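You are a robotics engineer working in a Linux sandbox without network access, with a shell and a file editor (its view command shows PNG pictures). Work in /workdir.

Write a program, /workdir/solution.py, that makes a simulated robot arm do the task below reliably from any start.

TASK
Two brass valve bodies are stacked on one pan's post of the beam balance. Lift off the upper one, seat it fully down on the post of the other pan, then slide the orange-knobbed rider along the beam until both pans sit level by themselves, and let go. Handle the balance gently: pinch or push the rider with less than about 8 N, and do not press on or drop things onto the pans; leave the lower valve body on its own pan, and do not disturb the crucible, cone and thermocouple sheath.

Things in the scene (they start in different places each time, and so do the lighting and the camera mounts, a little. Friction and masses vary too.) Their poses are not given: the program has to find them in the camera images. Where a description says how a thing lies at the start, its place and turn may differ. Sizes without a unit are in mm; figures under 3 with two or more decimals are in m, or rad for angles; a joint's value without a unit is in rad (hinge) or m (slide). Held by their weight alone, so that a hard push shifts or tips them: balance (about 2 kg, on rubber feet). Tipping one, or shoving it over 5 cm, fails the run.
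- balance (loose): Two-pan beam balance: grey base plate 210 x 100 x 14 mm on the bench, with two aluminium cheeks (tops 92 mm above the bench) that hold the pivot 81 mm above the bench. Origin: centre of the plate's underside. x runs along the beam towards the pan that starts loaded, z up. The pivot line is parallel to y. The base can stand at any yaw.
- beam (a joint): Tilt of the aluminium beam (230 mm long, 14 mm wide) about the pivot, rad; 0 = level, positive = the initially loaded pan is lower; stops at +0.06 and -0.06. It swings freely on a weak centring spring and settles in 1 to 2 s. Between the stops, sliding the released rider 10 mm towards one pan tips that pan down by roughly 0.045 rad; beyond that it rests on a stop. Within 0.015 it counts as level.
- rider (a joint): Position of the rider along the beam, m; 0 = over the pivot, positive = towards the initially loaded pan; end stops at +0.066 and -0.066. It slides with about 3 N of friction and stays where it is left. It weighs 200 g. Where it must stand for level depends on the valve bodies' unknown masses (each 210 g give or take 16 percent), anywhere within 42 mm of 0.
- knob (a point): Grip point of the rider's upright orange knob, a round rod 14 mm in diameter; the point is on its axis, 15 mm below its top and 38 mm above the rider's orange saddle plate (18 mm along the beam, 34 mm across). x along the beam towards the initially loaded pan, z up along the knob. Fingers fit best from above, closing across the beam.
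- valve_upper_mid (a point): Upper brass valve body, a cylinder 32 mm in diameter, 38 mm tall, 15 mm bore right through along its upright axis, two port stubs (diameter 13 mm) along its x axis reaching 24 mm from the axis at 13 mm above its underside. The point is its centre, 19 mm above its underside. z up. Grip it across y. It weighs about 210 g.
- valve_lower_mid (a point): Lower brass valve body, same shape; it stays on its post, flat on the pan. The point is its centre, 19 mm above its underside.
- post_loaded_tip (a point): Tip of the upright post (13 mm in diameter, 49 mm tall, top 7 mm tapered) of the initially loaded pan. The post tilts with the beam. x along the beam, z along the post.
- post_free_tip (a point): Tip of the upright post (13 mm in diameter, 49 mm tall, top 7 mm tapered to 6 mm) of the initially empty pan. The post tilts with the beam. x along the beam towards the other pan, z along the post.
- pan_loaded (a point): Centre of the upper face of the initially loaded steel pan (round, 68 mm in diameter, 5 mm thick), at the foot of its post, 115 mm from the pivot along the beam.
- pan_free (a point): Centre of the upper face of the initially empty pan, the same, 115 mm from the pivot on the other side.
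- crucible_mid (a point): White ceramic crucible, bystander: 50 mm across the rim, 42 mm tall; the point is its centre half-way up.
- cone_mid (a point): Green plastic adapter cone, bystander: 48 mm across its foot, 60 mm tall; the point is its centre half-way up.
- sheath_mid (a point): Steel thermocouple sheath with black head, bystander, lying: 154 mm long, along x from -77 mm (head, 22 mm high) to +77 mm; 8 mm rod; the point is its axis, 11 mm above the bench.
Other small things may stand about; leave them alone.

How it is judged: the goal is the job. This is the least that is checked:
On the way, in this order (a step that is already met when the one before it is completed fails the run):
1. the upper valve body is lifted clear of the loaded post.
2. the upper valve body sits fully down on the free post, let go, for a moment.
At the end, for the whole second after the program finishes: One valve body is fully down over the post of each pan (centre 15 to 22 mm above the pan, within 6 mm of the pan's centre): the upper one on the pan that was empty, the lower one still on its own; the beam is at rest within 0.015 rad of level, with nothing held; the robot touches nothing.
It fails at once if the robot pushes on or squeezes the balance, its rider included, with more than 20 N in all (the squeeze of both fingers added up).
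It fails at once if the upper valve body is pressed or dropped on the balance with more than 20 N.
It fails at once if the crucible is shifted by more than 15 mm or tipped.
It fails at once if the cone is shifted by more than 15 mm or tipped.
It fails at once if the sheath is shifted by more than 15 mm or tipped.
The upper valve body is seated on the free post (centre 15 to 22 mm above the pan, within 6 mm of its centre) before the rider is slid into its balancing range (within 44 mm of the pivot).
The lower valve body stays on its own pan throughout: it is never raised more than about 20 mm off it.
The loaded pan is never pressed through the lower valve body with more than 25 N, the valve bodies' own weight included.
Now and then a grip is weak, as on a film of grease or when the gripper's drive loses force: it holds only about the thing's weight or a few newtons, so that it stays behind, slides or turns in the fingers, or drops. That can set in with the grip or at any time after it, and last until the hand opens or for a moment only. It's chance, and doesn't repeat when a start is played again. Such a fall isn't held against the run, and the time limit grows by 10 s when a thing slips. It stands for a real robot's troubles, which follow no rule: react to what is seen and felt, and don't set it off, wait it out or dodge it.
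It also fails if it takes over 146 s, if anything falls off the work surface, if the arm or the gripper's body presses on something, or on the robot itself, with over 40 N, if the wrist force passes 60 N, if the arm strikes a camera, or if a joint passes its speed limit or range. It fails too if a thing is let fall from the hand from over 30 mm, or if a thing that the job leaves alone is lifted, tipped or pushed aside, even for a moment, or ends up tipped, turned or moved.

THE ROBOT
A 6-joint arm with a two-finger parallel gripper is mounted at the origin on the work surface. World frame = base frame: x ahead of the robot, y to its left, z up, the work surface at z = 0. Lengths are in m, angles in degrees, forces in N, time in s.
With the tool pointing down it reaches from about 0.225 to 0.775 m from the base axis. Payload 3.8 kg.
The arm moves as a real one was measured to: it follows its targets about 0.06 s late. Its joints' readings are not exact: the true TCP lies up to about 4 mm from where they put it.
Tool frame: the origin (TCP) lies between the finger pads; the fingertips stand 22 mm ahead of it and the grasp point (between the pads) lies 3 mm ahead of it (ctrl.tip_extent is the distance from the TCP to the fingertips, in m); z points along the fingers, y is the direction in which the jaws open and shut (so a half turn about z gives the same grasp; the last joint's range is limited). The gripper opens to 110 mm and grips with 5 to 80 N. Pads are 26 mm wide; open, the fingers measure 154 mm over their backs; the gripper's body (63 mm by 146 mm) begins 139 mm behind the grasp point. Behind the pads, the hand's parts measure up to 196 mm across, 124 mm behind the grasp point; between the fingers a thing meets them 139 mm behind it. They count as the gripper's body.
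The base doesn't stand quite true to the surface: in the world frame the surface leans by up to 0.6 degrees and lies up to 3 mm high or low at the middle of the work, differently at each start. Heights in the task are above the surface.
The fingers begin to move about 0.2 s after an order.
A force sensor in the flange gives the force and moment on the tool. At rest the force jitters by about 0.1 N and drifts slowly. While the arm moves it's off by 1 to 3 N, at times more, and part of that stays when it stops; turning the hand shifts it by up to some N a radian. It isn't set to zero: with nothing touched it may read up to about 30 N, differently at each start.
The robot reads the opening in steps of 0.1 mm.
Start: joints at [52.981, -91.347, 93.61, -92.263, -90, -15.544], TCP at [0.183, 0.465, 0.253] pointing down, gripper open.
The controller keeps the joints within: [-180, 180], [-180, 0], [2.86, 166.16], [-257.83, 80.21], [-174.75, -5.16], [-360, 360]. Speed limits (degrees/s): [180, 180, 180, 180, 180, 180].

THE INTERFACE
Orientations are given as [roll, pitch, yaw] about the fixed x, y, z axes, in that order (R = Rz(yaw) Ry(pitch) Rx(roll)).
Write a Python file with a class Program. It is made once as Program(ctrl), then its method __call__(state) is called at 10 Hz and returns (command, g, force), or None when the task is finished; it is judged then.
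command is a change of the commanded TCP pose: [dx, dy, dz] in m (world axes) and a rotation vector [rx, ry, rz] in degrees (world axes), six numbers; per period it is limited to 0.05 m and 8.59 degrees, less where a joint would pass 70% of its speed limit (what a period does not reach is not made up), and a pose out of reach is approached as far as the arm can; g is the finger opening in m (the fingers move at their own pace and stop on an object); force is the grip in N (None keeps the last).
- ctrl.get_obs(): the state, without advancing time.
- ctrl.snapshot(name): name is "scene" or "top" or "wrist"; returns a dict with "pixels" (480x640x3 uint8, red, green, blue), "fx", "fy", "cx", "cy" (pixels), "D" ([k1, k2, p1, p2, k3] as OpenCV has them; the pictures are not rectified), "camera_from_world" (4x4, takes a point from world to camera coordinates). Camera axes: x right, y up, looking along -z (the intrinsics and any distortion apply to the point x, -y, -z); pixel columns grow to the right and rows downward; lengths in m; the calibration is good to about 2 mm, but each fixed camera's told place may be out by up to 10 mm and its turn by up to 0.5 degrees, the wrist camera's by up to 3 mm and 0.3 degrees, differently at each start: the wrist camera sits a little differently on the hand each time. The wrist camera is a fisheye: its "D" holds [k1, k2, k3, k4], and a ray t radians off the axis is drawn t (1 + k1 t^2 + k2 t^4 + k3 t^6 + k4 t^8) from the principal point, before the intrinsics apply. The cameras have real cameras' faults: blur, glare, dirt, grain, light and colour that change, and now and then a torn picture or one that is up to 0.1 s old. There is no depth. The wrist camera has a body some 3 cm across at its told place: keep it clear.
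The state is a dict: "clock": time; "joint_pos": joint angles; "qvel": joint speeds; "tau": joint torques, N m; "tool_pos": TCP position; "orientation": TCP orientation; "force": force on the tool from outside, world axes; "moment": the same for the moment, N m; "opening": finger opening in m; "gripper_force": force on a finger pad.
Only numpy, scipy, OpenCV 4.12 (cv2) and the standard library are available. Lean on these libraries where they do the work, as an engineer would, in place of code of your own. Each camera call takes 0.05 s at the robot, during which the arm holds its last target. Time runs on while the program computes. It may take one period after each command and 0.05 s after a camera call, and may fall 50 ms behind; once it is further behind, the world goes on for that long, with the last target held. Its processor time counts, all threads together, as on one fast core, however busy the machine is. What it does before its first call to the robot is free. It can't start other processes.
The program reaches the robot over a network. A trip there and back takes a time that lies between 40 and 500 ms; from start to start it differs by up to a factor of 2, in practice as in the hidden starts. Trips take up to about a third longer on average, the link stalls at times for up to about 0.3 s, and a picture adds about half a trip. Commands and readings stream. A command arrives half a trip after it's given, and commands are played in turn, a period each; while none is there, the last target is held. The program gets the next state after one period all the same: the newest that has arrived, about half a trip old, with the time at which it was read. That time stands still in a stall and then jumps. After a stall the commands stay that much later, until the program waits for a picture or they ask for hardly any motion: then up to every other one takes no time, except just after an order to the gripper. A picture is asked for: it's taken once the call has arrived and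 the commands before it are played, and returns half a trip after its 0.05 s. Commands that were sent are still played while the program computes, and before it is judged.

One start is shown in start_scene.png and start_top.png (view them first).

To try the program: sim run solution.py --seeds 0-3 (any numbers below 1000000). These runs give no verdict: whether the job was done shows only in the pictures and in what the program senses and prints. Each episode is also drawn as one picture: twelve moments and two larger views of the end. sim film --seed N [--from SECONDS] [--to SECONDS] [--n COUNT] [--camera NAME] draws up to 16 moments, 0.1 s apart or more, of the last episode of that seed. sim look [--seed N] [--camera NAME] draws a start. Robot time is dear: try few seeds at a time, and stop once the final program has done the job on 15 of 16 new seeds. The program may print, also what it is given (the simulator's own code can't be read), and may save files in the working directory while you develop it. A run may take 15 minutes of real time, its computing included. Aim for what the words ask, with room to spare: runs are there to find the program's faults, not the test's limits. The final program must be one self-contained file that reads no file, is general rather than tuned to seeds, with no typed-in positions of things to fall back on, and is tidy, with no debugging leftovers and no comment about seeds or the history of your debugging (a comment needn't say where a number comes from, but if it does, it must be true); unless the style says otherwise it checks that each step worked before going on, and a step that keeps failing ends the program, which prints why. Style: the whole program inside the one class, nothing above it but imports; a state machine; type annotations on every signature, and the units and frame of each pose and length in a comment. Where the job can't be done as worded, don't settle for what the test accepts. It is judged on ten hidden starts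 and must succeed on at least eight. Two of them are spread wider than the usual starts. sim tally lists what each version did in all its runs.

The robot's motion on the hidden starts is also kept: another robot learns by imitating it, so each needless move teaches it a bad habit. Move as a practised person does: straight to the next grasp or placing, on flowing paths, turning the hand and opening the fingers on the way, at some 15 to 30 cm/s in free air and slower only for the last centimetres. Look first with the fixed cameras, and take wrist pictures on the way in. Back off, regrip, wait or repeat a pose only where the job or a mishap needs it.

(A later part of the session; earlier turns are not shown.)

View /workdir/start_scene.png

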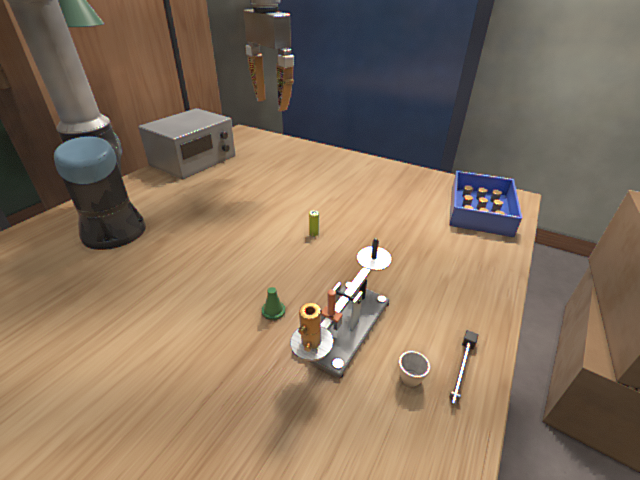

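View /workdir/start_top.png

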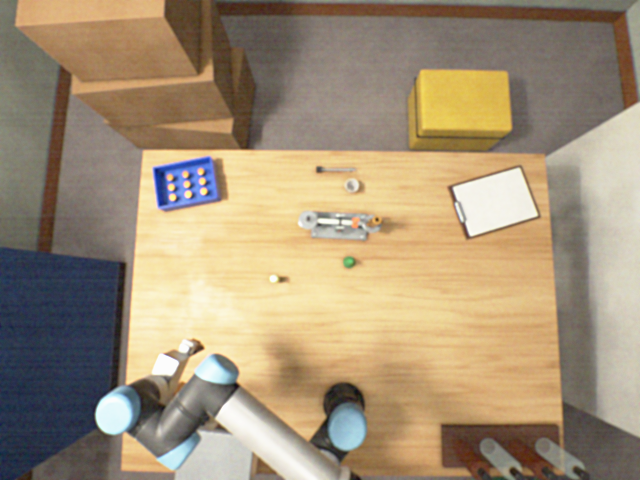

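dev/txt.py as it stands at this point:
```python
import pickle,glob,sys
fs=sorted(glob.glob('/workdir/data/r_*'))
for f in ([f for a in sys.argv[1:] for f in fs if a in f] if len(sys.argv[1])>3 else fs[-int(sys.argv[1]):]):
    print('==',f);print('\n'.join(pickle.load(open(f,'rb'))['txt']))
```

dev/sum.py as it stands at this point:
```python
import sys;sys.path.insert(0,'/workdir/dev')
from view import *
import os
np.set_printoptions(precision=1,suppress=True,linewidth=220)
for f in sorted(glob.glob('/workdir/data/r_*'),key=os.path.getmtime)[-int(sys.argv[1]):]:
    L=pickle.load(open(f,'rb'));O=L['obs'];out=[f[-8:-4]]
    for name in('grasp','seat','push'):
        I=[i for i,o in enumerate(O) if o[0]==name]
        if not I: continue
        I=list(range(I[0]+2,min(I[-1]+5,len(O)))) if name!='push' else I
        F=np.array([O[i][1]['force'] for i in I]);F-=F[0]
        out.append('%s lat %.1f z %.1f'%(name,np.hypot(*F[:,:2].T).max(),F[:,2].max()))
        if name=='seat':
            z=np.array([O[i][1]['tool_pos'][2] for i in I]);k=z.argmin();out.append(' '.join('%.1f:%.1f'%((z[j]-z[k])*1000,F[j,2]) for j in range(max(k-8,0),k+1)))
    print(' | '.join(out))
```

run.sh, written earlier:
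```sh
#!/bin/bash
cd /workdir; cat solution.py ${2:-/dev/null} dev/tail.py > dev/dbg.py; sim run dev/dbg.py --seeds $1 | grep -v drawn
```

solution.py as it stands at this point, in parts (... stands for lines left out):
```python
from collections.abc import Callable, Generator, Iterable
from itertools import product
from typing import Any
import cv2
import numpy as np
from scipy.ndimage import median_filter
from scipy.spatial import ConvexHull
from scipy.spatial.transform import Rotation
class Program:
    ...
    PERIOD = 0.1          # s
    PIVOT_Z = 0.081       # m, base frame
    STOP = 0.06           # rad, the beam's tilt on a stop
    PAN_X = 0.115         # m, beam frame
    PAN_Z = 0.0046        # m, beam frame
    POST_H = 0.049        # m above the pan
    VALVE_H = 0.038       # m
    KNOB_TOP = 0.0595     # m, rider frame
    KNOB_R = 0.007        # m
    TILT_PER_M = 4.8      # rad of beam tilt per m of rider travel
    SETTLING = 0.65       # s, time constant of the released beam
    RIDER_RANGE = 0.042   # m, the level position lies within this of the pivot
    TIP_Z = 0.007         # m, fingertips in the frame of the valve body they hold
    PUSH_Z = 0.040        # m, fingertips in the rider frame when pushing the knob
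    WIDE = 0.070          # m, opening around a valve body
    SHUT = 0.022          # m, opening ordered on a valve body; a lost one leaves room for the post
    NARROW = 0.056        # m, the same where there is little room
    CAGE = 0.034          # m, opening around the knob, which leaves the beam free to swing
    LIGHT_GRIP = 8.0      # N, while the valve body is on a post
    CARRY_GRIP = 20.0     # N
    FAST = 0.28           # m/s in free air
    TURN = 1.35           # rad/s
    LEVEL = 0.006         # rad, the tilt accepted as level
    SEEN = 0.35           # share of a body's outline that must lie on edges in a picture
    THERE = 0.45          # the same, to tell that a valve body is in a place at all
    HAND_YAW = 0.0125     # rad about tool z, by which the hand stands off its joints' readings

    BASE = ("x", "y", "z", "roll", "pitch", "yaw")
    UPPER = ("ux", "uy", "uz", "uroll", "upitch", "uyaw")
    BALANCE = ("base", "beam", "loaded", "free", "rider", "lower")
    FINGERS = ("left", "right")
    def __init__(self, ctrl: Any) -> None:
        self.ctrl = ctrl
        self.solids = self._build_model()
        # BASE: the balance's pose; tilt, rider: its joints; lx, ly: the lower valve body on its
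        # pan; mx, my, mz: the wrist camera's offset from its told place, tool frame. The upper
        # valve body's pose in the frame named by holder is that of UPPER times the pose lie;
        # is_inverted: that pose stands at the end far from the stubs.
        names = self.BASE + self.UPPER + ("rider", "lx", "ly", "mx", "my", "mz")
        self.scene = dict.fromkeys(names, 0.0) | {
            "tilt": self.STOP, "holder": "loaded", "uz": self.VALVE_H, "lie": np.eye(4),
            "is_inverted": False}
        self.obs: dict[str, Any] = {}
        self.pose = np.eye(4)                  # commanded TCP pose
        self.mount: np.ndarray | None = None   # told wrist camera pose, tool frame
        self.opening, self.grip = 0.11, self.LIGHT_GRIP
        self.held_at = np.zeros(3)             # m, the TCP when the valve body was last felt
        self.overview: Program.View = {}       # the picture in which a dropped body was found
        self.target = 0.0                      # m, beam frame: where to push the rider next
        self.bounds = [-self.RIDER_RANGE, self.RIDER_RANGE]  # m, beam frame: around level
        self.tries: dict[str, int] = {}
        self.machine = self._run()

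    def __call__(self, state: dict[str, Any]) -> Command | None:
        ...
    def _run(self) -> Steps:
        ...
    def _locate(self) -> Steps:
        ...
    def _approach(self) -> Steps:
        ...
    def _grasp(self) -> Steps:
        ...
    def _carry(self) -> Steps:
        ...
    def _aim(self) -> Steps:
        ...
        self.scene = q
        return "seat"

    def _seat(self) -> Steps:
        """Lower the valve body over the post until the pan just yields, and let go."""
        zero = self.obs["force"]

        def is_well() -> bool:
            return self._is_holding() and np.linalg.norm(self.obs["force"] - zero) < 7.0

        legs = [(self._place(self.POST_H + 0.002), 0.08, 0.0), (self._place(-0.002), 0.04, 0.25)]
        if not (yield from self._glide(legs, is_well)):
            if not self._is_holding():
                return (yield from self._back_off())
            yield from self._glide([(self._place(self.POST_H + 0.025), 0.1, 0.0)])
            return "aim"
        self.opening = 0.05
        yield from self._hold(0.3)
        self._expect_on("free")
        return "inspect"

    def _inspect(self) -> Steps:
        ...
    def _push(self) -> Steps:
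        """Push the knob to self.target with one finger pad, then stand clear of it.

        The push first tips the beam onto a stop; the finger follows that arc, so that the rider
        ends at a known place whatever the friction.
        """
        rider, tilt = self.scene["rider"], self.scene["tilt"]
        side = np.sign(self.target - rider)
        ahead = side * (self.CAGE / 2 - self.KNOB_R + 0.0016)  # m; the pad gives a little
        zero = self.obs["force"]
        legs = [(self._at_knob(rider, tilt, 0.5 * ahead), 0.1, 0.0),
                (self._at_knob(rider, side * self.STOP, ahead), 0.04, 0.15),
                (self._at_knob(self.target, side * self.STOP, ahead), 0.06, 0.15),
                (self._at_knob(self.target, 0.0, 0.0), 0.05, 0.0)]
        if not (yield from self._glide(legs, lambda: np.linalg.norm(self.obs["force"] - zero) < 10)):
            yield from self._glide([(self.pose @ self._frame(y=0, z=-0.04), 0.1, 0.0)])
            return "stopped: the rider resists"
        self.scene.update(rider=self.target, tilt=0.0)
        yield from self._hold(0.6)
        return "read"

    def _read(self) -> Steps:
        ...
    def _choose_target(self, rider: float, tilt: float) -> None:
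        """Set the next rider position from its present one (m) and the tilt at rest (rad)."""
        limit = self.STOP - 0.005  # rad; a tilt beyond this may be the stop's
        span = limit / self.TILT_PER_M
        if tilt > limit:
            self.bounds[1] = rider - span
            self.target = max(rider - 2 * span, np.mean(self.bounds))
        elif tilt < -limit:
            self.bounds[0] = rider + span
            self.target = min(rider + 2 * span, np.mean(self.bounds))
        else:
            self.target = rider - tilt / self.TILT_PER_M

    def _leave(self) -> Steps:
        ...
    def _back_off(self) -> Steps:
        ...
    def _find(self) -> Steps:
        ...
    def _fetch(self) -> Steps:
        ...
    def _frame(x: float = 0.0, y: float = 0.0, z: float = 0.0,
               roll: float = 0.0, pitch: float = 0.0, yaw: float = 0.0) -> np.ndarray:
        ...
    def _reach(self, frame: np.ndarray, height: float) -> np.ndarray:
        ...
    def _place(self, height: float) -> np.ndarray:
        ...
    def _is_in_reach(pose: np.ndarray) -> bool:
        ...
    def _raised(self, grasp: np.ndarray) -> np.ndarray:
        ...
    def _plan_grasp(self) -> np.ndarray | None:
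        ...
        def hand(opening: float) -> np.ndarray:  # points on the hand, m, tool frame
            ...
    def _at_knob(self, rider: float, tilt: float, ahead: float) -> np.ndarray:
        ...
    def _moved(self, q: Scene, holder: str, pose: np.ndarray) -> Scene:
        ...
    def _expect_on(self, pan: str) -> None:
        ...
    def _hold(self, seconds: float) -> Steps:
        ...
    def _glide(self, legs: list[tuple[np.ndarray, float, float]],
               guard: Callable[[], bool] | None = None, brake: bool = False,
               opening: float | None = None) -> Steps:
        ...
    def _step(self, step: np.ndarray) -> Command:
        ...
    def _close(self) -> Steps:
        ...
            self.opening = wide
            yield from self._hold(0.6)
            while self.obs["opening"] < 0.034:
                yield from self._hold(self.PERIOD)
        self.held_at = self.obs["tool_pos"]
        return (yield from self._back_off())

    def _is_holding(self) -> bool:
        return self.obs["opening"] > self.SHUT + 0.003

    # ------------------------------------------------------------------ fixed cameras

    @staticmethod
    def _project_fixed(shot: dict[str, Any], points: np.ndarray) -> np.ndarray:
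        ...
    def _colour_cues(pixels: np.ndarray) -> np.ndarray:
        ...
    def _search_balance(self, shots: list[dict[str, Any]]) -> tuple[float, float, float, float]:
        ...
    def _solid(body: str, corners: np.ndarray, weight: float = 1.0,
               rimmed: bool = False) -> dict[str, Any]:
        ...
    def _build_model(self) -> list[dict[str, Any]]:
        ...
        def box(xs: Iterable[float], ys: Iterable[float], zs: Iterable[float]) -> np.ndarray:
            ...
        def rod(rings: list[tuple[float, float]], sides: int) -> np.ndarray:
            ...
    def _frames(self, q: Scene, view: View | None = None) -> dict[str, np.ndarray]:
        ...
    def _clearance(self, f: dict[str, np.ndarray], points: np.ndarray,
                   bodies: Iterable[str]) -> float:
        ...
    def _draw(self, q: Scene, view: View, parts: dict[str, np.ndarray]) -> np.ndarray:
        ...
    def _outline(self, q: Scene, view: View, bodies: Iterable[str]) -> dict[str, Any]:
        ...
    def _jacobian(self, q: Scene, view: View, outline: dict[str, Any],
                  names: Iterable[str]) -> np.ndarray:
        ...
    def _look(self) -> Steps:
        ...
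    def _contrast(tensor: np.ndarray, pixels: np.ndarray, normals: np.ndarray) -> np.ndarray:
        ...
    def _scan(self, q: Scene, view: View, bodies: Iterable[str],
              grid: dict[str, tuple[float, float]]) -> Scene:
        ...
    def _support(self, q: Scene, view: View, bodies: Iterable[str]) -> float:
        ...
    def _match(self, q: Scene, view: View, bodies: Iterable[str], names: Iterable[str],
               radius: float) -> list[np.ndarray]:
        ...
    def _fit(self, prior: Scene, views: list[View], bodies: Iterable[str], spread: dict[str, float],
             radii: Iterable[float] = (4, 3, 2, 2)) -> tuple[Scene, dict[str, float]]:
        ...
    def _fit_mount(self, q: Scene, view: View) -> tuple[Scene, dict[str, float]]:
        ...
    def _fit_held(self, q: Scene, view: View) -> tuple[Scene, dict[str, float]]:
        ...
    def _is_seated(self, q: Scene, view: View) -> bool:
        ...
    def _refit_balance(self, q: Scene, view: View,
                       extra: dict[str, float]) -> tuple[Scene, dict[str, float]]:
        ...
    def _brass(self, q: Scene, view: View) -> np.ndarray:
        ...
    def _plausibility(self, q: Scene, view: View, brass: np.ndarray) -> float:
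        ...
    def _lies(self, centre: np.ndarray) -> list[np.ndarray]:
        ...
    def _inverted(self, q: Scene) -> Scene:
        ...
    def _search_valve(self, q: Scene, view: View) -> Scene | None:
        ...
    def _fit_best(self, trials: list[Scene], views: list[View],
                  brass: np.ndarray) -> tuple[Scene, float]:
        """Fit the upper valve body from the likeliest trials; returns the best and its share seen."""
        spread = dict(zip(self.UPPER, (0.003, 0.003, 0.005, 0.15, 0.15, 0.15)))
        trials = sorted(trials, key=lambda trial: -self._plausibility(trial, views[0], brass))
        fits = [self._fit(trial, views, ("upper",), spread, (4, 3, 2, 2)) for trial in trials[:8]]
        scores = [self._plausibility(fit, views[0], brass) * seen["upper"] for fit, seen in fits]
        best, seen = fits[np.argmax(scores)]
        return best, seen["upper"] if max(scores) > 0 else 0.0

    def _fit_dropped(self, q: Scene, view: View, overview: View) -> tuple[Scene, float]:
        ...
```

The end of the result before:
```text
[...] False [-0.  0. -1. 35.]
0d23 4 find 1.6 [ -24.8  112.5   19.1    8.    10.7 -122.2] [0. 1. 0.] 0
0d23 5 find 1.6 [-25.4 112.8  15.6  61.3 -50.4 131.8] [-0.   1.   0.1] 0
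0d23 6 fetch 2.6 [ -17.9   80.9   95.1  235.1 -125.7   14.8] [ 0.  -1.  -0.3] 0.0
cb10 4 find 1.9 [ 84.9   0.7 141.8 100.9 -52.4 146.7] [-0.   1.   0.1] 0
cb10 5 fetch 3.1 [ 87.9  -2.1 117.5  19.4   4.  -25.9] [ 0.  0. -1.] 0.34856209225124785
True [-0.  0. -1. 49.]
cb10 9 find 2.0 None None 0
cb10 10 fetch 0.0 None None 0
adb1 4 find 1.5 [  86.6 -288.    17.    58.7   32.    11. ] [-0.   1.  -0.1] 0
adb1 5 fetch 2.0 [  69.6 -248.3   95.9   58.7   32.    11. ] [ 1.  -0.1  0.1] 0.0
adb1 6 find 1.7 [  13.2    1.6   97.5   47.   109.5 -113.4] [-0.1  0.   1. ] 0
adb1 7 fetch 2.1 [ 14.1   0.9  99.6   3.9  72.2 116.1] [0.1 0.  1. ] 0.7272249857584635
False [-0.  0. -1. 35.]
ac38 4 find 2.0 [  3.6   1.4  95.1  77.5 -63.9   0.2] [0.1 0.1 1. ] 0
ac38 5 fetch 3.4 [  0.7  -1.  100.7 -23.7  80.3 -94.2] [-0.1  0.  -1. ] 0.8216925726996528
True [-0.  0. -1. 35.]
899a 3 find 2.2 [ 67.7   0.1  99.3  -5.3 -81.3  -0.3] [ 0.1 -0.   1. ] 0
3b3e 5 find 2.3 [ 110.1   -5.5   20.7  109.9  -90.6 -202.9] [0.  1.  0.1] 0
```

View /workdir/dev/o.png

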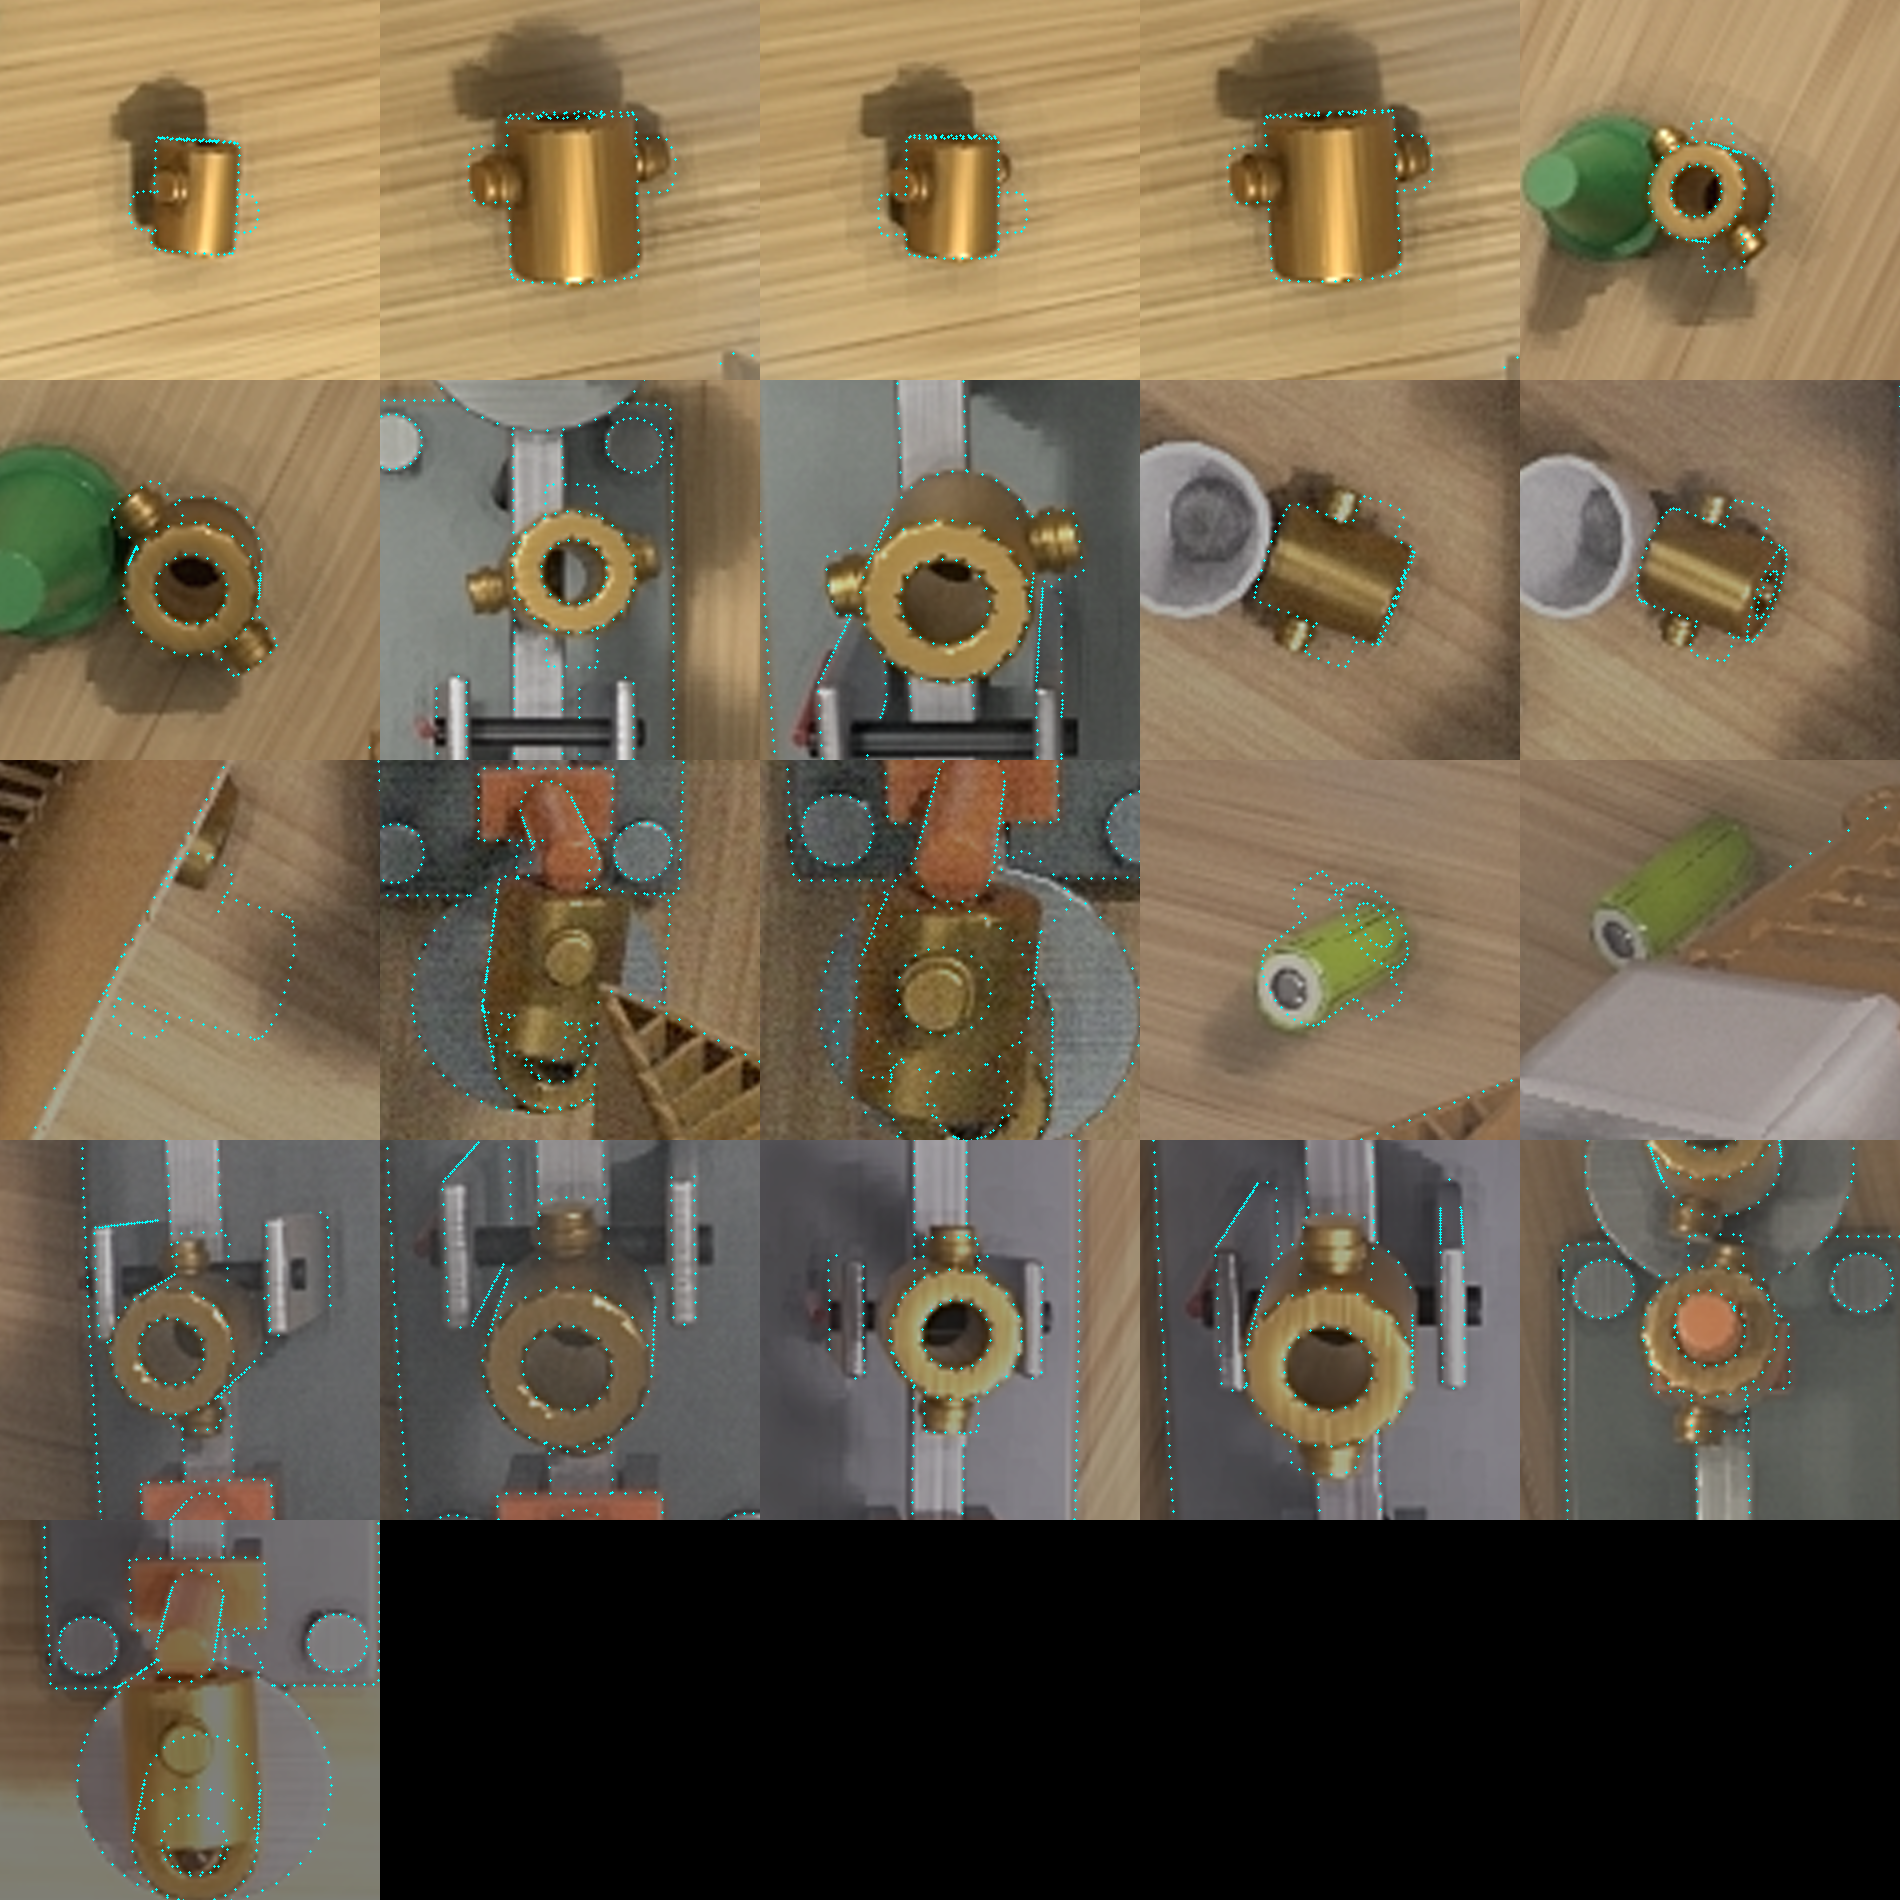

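```bash
cd /workdir; python3 - <<'E'
s=open('solution.py').read()
def R(a,b):
    global s
    assert a in s,a
    s=s.replace(a,b)
def SEC(a,b,new):
    global s
    i=s.index(a);j=s.index(b,i) if b else len(s);s=s[:i]+new+s[j:]
SEC('''        spread = dict(zip(self.UPPER, (0.003, 0.003, 0.005, 0.15''','''        scores = [''','''        fits = []
        for trial in sorted(trials, key=lambda q: -self._plausibility(q, views[0], brass))[:8]:
            lean = 0.005 if trial["uz"] < 0.035 else 0.15  # rad; on the bench it is level
            spread = dict(zip(self.UPPER, (0.003, 0.003, 0.005, lean, lean, 0.15)))
            fits.append(self._fit(trial, views, ("upper",), spread))
''')
R("LEVEL = 0.006 ","LEVEL = 0.008 ")
SEC("        ahead = side * (self.CAGE","        self.scene.update(rider=self.target",'''        ahead = side * (self.CAGE / 2 - self.KNOB_R + self.give[side])
        zero = self.obs["force"]
        legs = [(self._at_knob(rider, tilt, 0.5 * ahead), 0.1, 0.0),
                (self._at_knob(rider, side * self.STOP, ahead), 0.04, 0.15),
                (self._at_knob(self.target, side * self.STOP, ahead), 0.06, 0.15),
                (self._at_knob(self.target, 0.0, 0.0), 0.05, 0.0)]
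        if not (yield from self._glide(legs, lambda: self._is_light(zero, 10.0))):
            yield from self._glide([(self.pose @ self._frame(z=-0.04), 0.1, 0.0)])
            self.scene["rider"] = self._rider_at_hand(side)
            return "inspect"
        self.side = side
''')
R('''            self.scene["rider"] = self._rider_at_hand(side)
            return "inspect"
''','''            return "stopped: the rider resists with more than 10 N"
''')
R("side = np.sign(self.target - rider)","side = 1 if self.target > rider else -1")
R('''        def is_well() -> bool:
            return self._is_holding() and np.linalg.norm(self.obs["force"] - zero) < 7.0

''','')
R('''        zero = self.obs["force"]

        legs = [(self._place(''','''        zero = self.obs["force"]
        legs = [(self._place(''')
R("self._glide(legs, is_well)","self._glide(legs, lambda: self._is_holding() and self._is_light(zero, 7))")
R('''    def _is_holding(''','''    def _is_light(self, zero: np.ndarray, limit: float) -> bool:
        """Whether the force on the tool is within limit (N) of zero (N, world axes)."""
        return bool(np.linalg.norm(self.obs["force"] - zero) < limit)

    def _is_holding(''')
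R("        limit = self.STOP - 0.005",'''        self.give[self.side] += 0.5 * np.clip(self.side * (self.target - rider), -0.003, 0.003)
        limit = self.STOP - 0.005''')
R("        self.bounds = ","        self.side = -1                         # direction of the last push along beam x\n        self.give = {-1: 0.0019, 1: 0.0019}    # m by which a push falls short, per direction\n        self.bounds = ")
open('solution.py','w').write(s)
E
cat > dev/inj2.py <<'E'

_P0=Program
class Program(_P0):
    def _carry(s):
        if s.tries['carry']>1: return (yield from super()._carry())
        s.grip=20
        B=s._frames(s.scene)['base']
        spot=min(((B@[x,y,0,1])[:3] for x in(-.21,.21) for y in(-.06,.06)),key=lambda p:abs(np.hypot(*p[:2])-.5))
        up=s._raised(s.pose);a=up.copy();a[:2,3]=spot[:2]
        b=max((a@s._frame(pitch=k*.95) for k in(-1,1)),key=lambda T:T[:2,2]@spot[:2]);c=b.copy();c[2,3]=.04
        yield from s._glide([(up,.15,0),(b,.28,.2),(c,.15,0)])
        s.opening=.06
        yield from s._hold(.6)
        yield from s._glide([(b,.2,0),(a,.2,0)])
        s._expect_on('loaded')
        return 'find'
E
dev/run.sh 36-38 dev/inj2.py; python3 dev/txt.py 3 | cut -c1-200 | grep -v "tilt=.*low.*upp\|^   .* ux=.*uroll"; python3 dev/sum.py 3
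```

```text
seed 36: ran (49.06 s, 2.9 s of it while the program computed)
  peaks (forces smoothed over 0.04 s; joint_speed as a share of its limit): {'wrist_N': 4.5, 'joint_speed': 0.39}
  printed:
    done: the valve body is moved and the beam is level
    data/r_220321_ce68.pkl locate approach grasp carry find fetch find fetch carry aim seat inspect push read push read leave | tilt 0.0001 
seed 37: ran (27.96 s, 0.38 s of it while the program computed)
  peaks (forces smoothed over 0.04 s; joint_speed as a share of its limit): {'wrist_N': 45.95, 'joint_speed': 0.39}
  printed:
    stopped: step 'find' did not work in 6 tries
    data/r_220321_fcba.pkl locate approach grasp carry find find find find find find | tilt 0.0600 
seed 38: ran (36.58 s, 0.75 s of it while the program computed)
  peaks (forces smoothed over 0.04 s; joint_speed as a share of its limit): {'wrist_N': 6.34, 'joint_speed': 0.5}
  printed:
    done: the valve body is moved and the beam is level
    data/r_220321_b80e.pkl locate approach grasp carry find approach grasp carry aim seat inspect push read leave | tilt -0.0032 
3 run
== /workdir/data/r_220321_b80e.pkl
0.0 LOCATE op 110.6 gf 0.0 
0.0 APPROACH op 110.6 gf 0.0 
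   4.2 mx=-2.4 my=0.9 mz=-0.3 | lef 0.56 rig 0.71
   4.2 x=525.1 y=-103.7 z=0.3 roll=-11.2 pitch=15.1 yaw=836.0 | bas 0.63 bea 0.67 loa 0.64 fre 0.36 rid 0.45 low 0.69 upp 0.77
   4.2 x=525.1 y=-103.6 z=0.6 roll=-9.8 pitch=13.3 yaw=835.3 rider=59.7 lx=0.2 ly=0.5 ux=0.5 uy=0.2 uyaw=-291.5 | bas 0.62 bea 0.66 loa 0.66 fre 0.30 rid 0.77 low 0.74 upp 0.73 stu 0.37
4.2 GRASP op 70.0 gf 0.0 
6.3 CARRY op 29.9 gf 8.0 
13.5 FIND op 60.0 gf 0.0 
   15.7 ux=0.7 uy=-1.4 uz=-0.6 | upp 0.10
   15.7 ux=0.8 uy=-0.2 uz=36.2 | upp 0.83
15.7 APPROACH op 110.0 gf 0.0 
   18.0 mx=-2.6 my=0.8 mz=-2.1 | lef 0.53 rig 0.63
   18.0 x=525.6 y=-103.5 z=2.2 roll=-11.3 pitch=14.1 yaw=834.7 | bas 0.64 bea 0.56 loa 0.69 fre 0.38 rid 0.78 low 0.68 upp 0.72
   18.0 x=525.6 y=-103.6 z=2.3 roll=-11.4 pitch=12.5 yaw=834.0 rider=59.9 lx=0.6 ly=0.5 ux=0.4 uy=0.0 uyaw=-296.6 | bas 0.65 bea 0.60 loa 0.70 fre 0.38 rid 0.76 low 0.67 upp 0.71 stu 0.39
18.0 GRASP op 70.0 gf 0.0 
20.0 CARRY op 29.8 gf 8.0 
21.9 AIM op 28.6 gf 20.0 
   22.5 x=525.2 y=-103.7 z=2.0 roll=-6.2 pitch=7.8 yaw=834.5 | bas 0.69 bea 0.83 loa 0.23 fre 0.62 rid 0.67 low 0.00
   22.5 uy=-0.1 upitch=11.9 uz=-14.9 | upp 0.60 stu 0.41
22.5 SEAT op 29.8 gf 8.0 
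25.1 INSPECT op 29.8 gf 8.0 
   27.7 x=525.0 y=-103.8 z=1.5 roll=-5.4 pitch=10.3 yaw=835.0 rider=59.7 | bas 0.68 bea 0.78 loa 0.71 fre 0.74 rid 0.72 low 0.64 upp 0.78
   27.7 ux=0.1 uy=0.1 uz=-0.5 | upp 0.77
27.7 PUSH op 34.0 gf 0.0 target 0.0
31.9 READ op 34.0 gf 0.0 
34.4 LEAVE op 34.0 gf 0.0 
END done: the valve body is moved and the beam is level 34.9
== /workdir/data/r_220321_ce68.pkl
0.0 LOCATE op 110.6 gf 0.0 
0.0 APPROACH op 110.6 gf 0.0 
   4.5 mx=0.2 my=1.2 mz=-1.1 | lef 0.72 rig 0.79
   4.5 x=560.9 y=81.6 z=-0.1 roll=-10.0 pitch=10.5 yaw=5687.5 | bas 0.71 bea 0.87 loa 0.74 fre 0.00 rid 0.30 low 0.65 upp 0.65
   4.5 x=560.9 y=81.6 z=-0.1 roll=-9.8 pitch=10.6 yaw=5687.1 rider=59.0 lx=-0.7 ly=0.2 ux=0.1 uy=0.1 uyaw=-53.6 | bas 0.70 bea 0.89 loa 0.76 fre 0.00 rid 0.84 low 0.64 upp 0.70 stu 0.38
4.5 GRASP op 70.0 gf 0.0 
6.6 CARRY op 29.9 gf 8.0 
13.8 FIND op 60.0 gf 0.0 
   16.2 ux=0.7 uy=-0.8 uz=-2.5 | upp 0.11
   16.2 ux=0.5 uy=0.1 uz=39.4 | upp 0.33
16.2 FETCH op 110.0 gf 0.0 
   18.9 x=561.9 y=81.7 z=-1.5 roll=-11.7 pitch=7.0 yaw=5685.5 | bas 0.72 bea 0.84 loa 0.00 fre 0.85 rid 0.60 low 0.00
18.9 FIND op 70.0 gf 0.0 
   21.8 x=561.1 y=81.4 z=-0.0 roll=-12.1 pitch=13.1 yaw=5685.6 tilt=59.1 rider=58.3 | bas 0.76 bea 0.88 loa 0.74 fre 0.59 rid 0.79 low 0.83
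   21.8 ux=0.4 uy=-0.1 uz=-1.1 | upp 0.09
   21.8 ux=0.0 uy=-0.2 uz=38.4 | upp 0.33
21.8 FETCH op 110.0 gf 0.0 
   24.4 x=561.6 y=82.6 z=-0.3 roll=-10.0 pitch=10.7 yaw=5684.8 | bas 0.68 bea 0.83 loa 0.00 fre 0.74 rid 0.00 low 0.00
28.0 CARRY op 29.7 gf 8.2 
30.1 AIM op 28.8 gf 20.0 
   30.8 x=561.6 y=82.2 z=-0.7 roll=-5.9 pitch=9.4 yaw=5686.3 | bas 0.79 bea 0.77 loa 0.00 fre 0.79 rid 0.52 low 0.00
   30.8 uy=0.2 upitch=-1.4 uz=-17.8 | upp 0.60 stu 0.46
   30.8 uy=0.3 upitch=-5.0 ux=-0.4 uz=-16.4 | upp 0.57 stu 0.41
30.8 SEAT op 29.7 gf 8.0 
33.4 INSPECT op 29.7 gf 8.0 
   36.2 x=562.2 y=81.9 z=-1.8 roll=-3.8 pitch=14.1 yaw=5685.5 rider=58.3 | bas 0.61 bea 0.84 loa 0.73 fre 0.79 rid 0.62 low 0.68 upp 0.71
   36.2 ux=-0.2 uy=-0.6 uz=-1.0 | upp 0.81
36.2 PUSH op 34.0 gf 0.0 target 0.0
40.3 READ op 34.0 gf 0.0 
42.6 PUSH op 34.0 gf 0.0 target -5.9
44.7 READ op 34.0 gf 0.0 
46.6 LEAVE op 34.0 gf 0.0 
END done: the valve body is moved and the beam is level 47.4
== /workdir/data/r_220321_fcba.pkl
0.0 LOCATE op 110.6 gf 0.0 
0.0 APPROACH op 110.6 gf 0.0 
   4.9 mx=-1.2 my=-0.5 mz=-3.2 | lef 0.65 rig 0.59
   4.9 x=657.4 y=-61.9 z=-1.8 roll=-2.0 pitch=18.7 yaw=1258.1 | bas 0.63 bea 0.79 loa 0.61 fre 0.72 rid 0.36 low 0.52 upp 0.67
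   4.9 x=657.3 y=-61.9 z=-2.0 roll=-1.2 pitch=17.5 yaw=1258.5 rider=53.6 lx=0.1 ly=-0.5 ux=0.4 uy=0.2 uyaw=105.1 | bas 0.64 bea 0.81 loa 0.64 fre 0.72 rid 0.73 low 0.51 upp 0.74 stu 0.48
4.9 GRASP op 70.0 gf 0.0 
7.2 CARRY op 29.9 gf 8.0 
14.4 FIND op 60.0 gf 0.0 
16.6 FIND op 110.0 gf 0.0 
18.6 FIND op 110.0 gf 0.0 
20.7 FIND op 110.0 gf 0.0 
22.4 FIND op 110.0 gf 0.0 
24.4 FIND op 110.0 gf 0.0 
END find 25.6
fcba | grasp lat 1.1 z 1.3
ce68 | grasp lat 1.6 z 2.6 | seat lat 1.3 z 4.0 | 24.2:-0.2 18.3:0.4 15.1:-0.0 10.7:0.3 7.0:1.2 3.7:0.3 1.4:4.0 0.3:3.8 0.0:3.6 | push lat 3.5 z 4.2
b80e | grasp lat 4.2 z 2.5 | seat lat 1.7 z 2.5 | 17.2:0.8 14.4:0.2 10.0:0.1 7.8:0.3 2.8:-0.3 1.0:-0.1 0.3:0.2 0.0:0.2 0.0:0.3 | push lat 5.4 z 4.2
```

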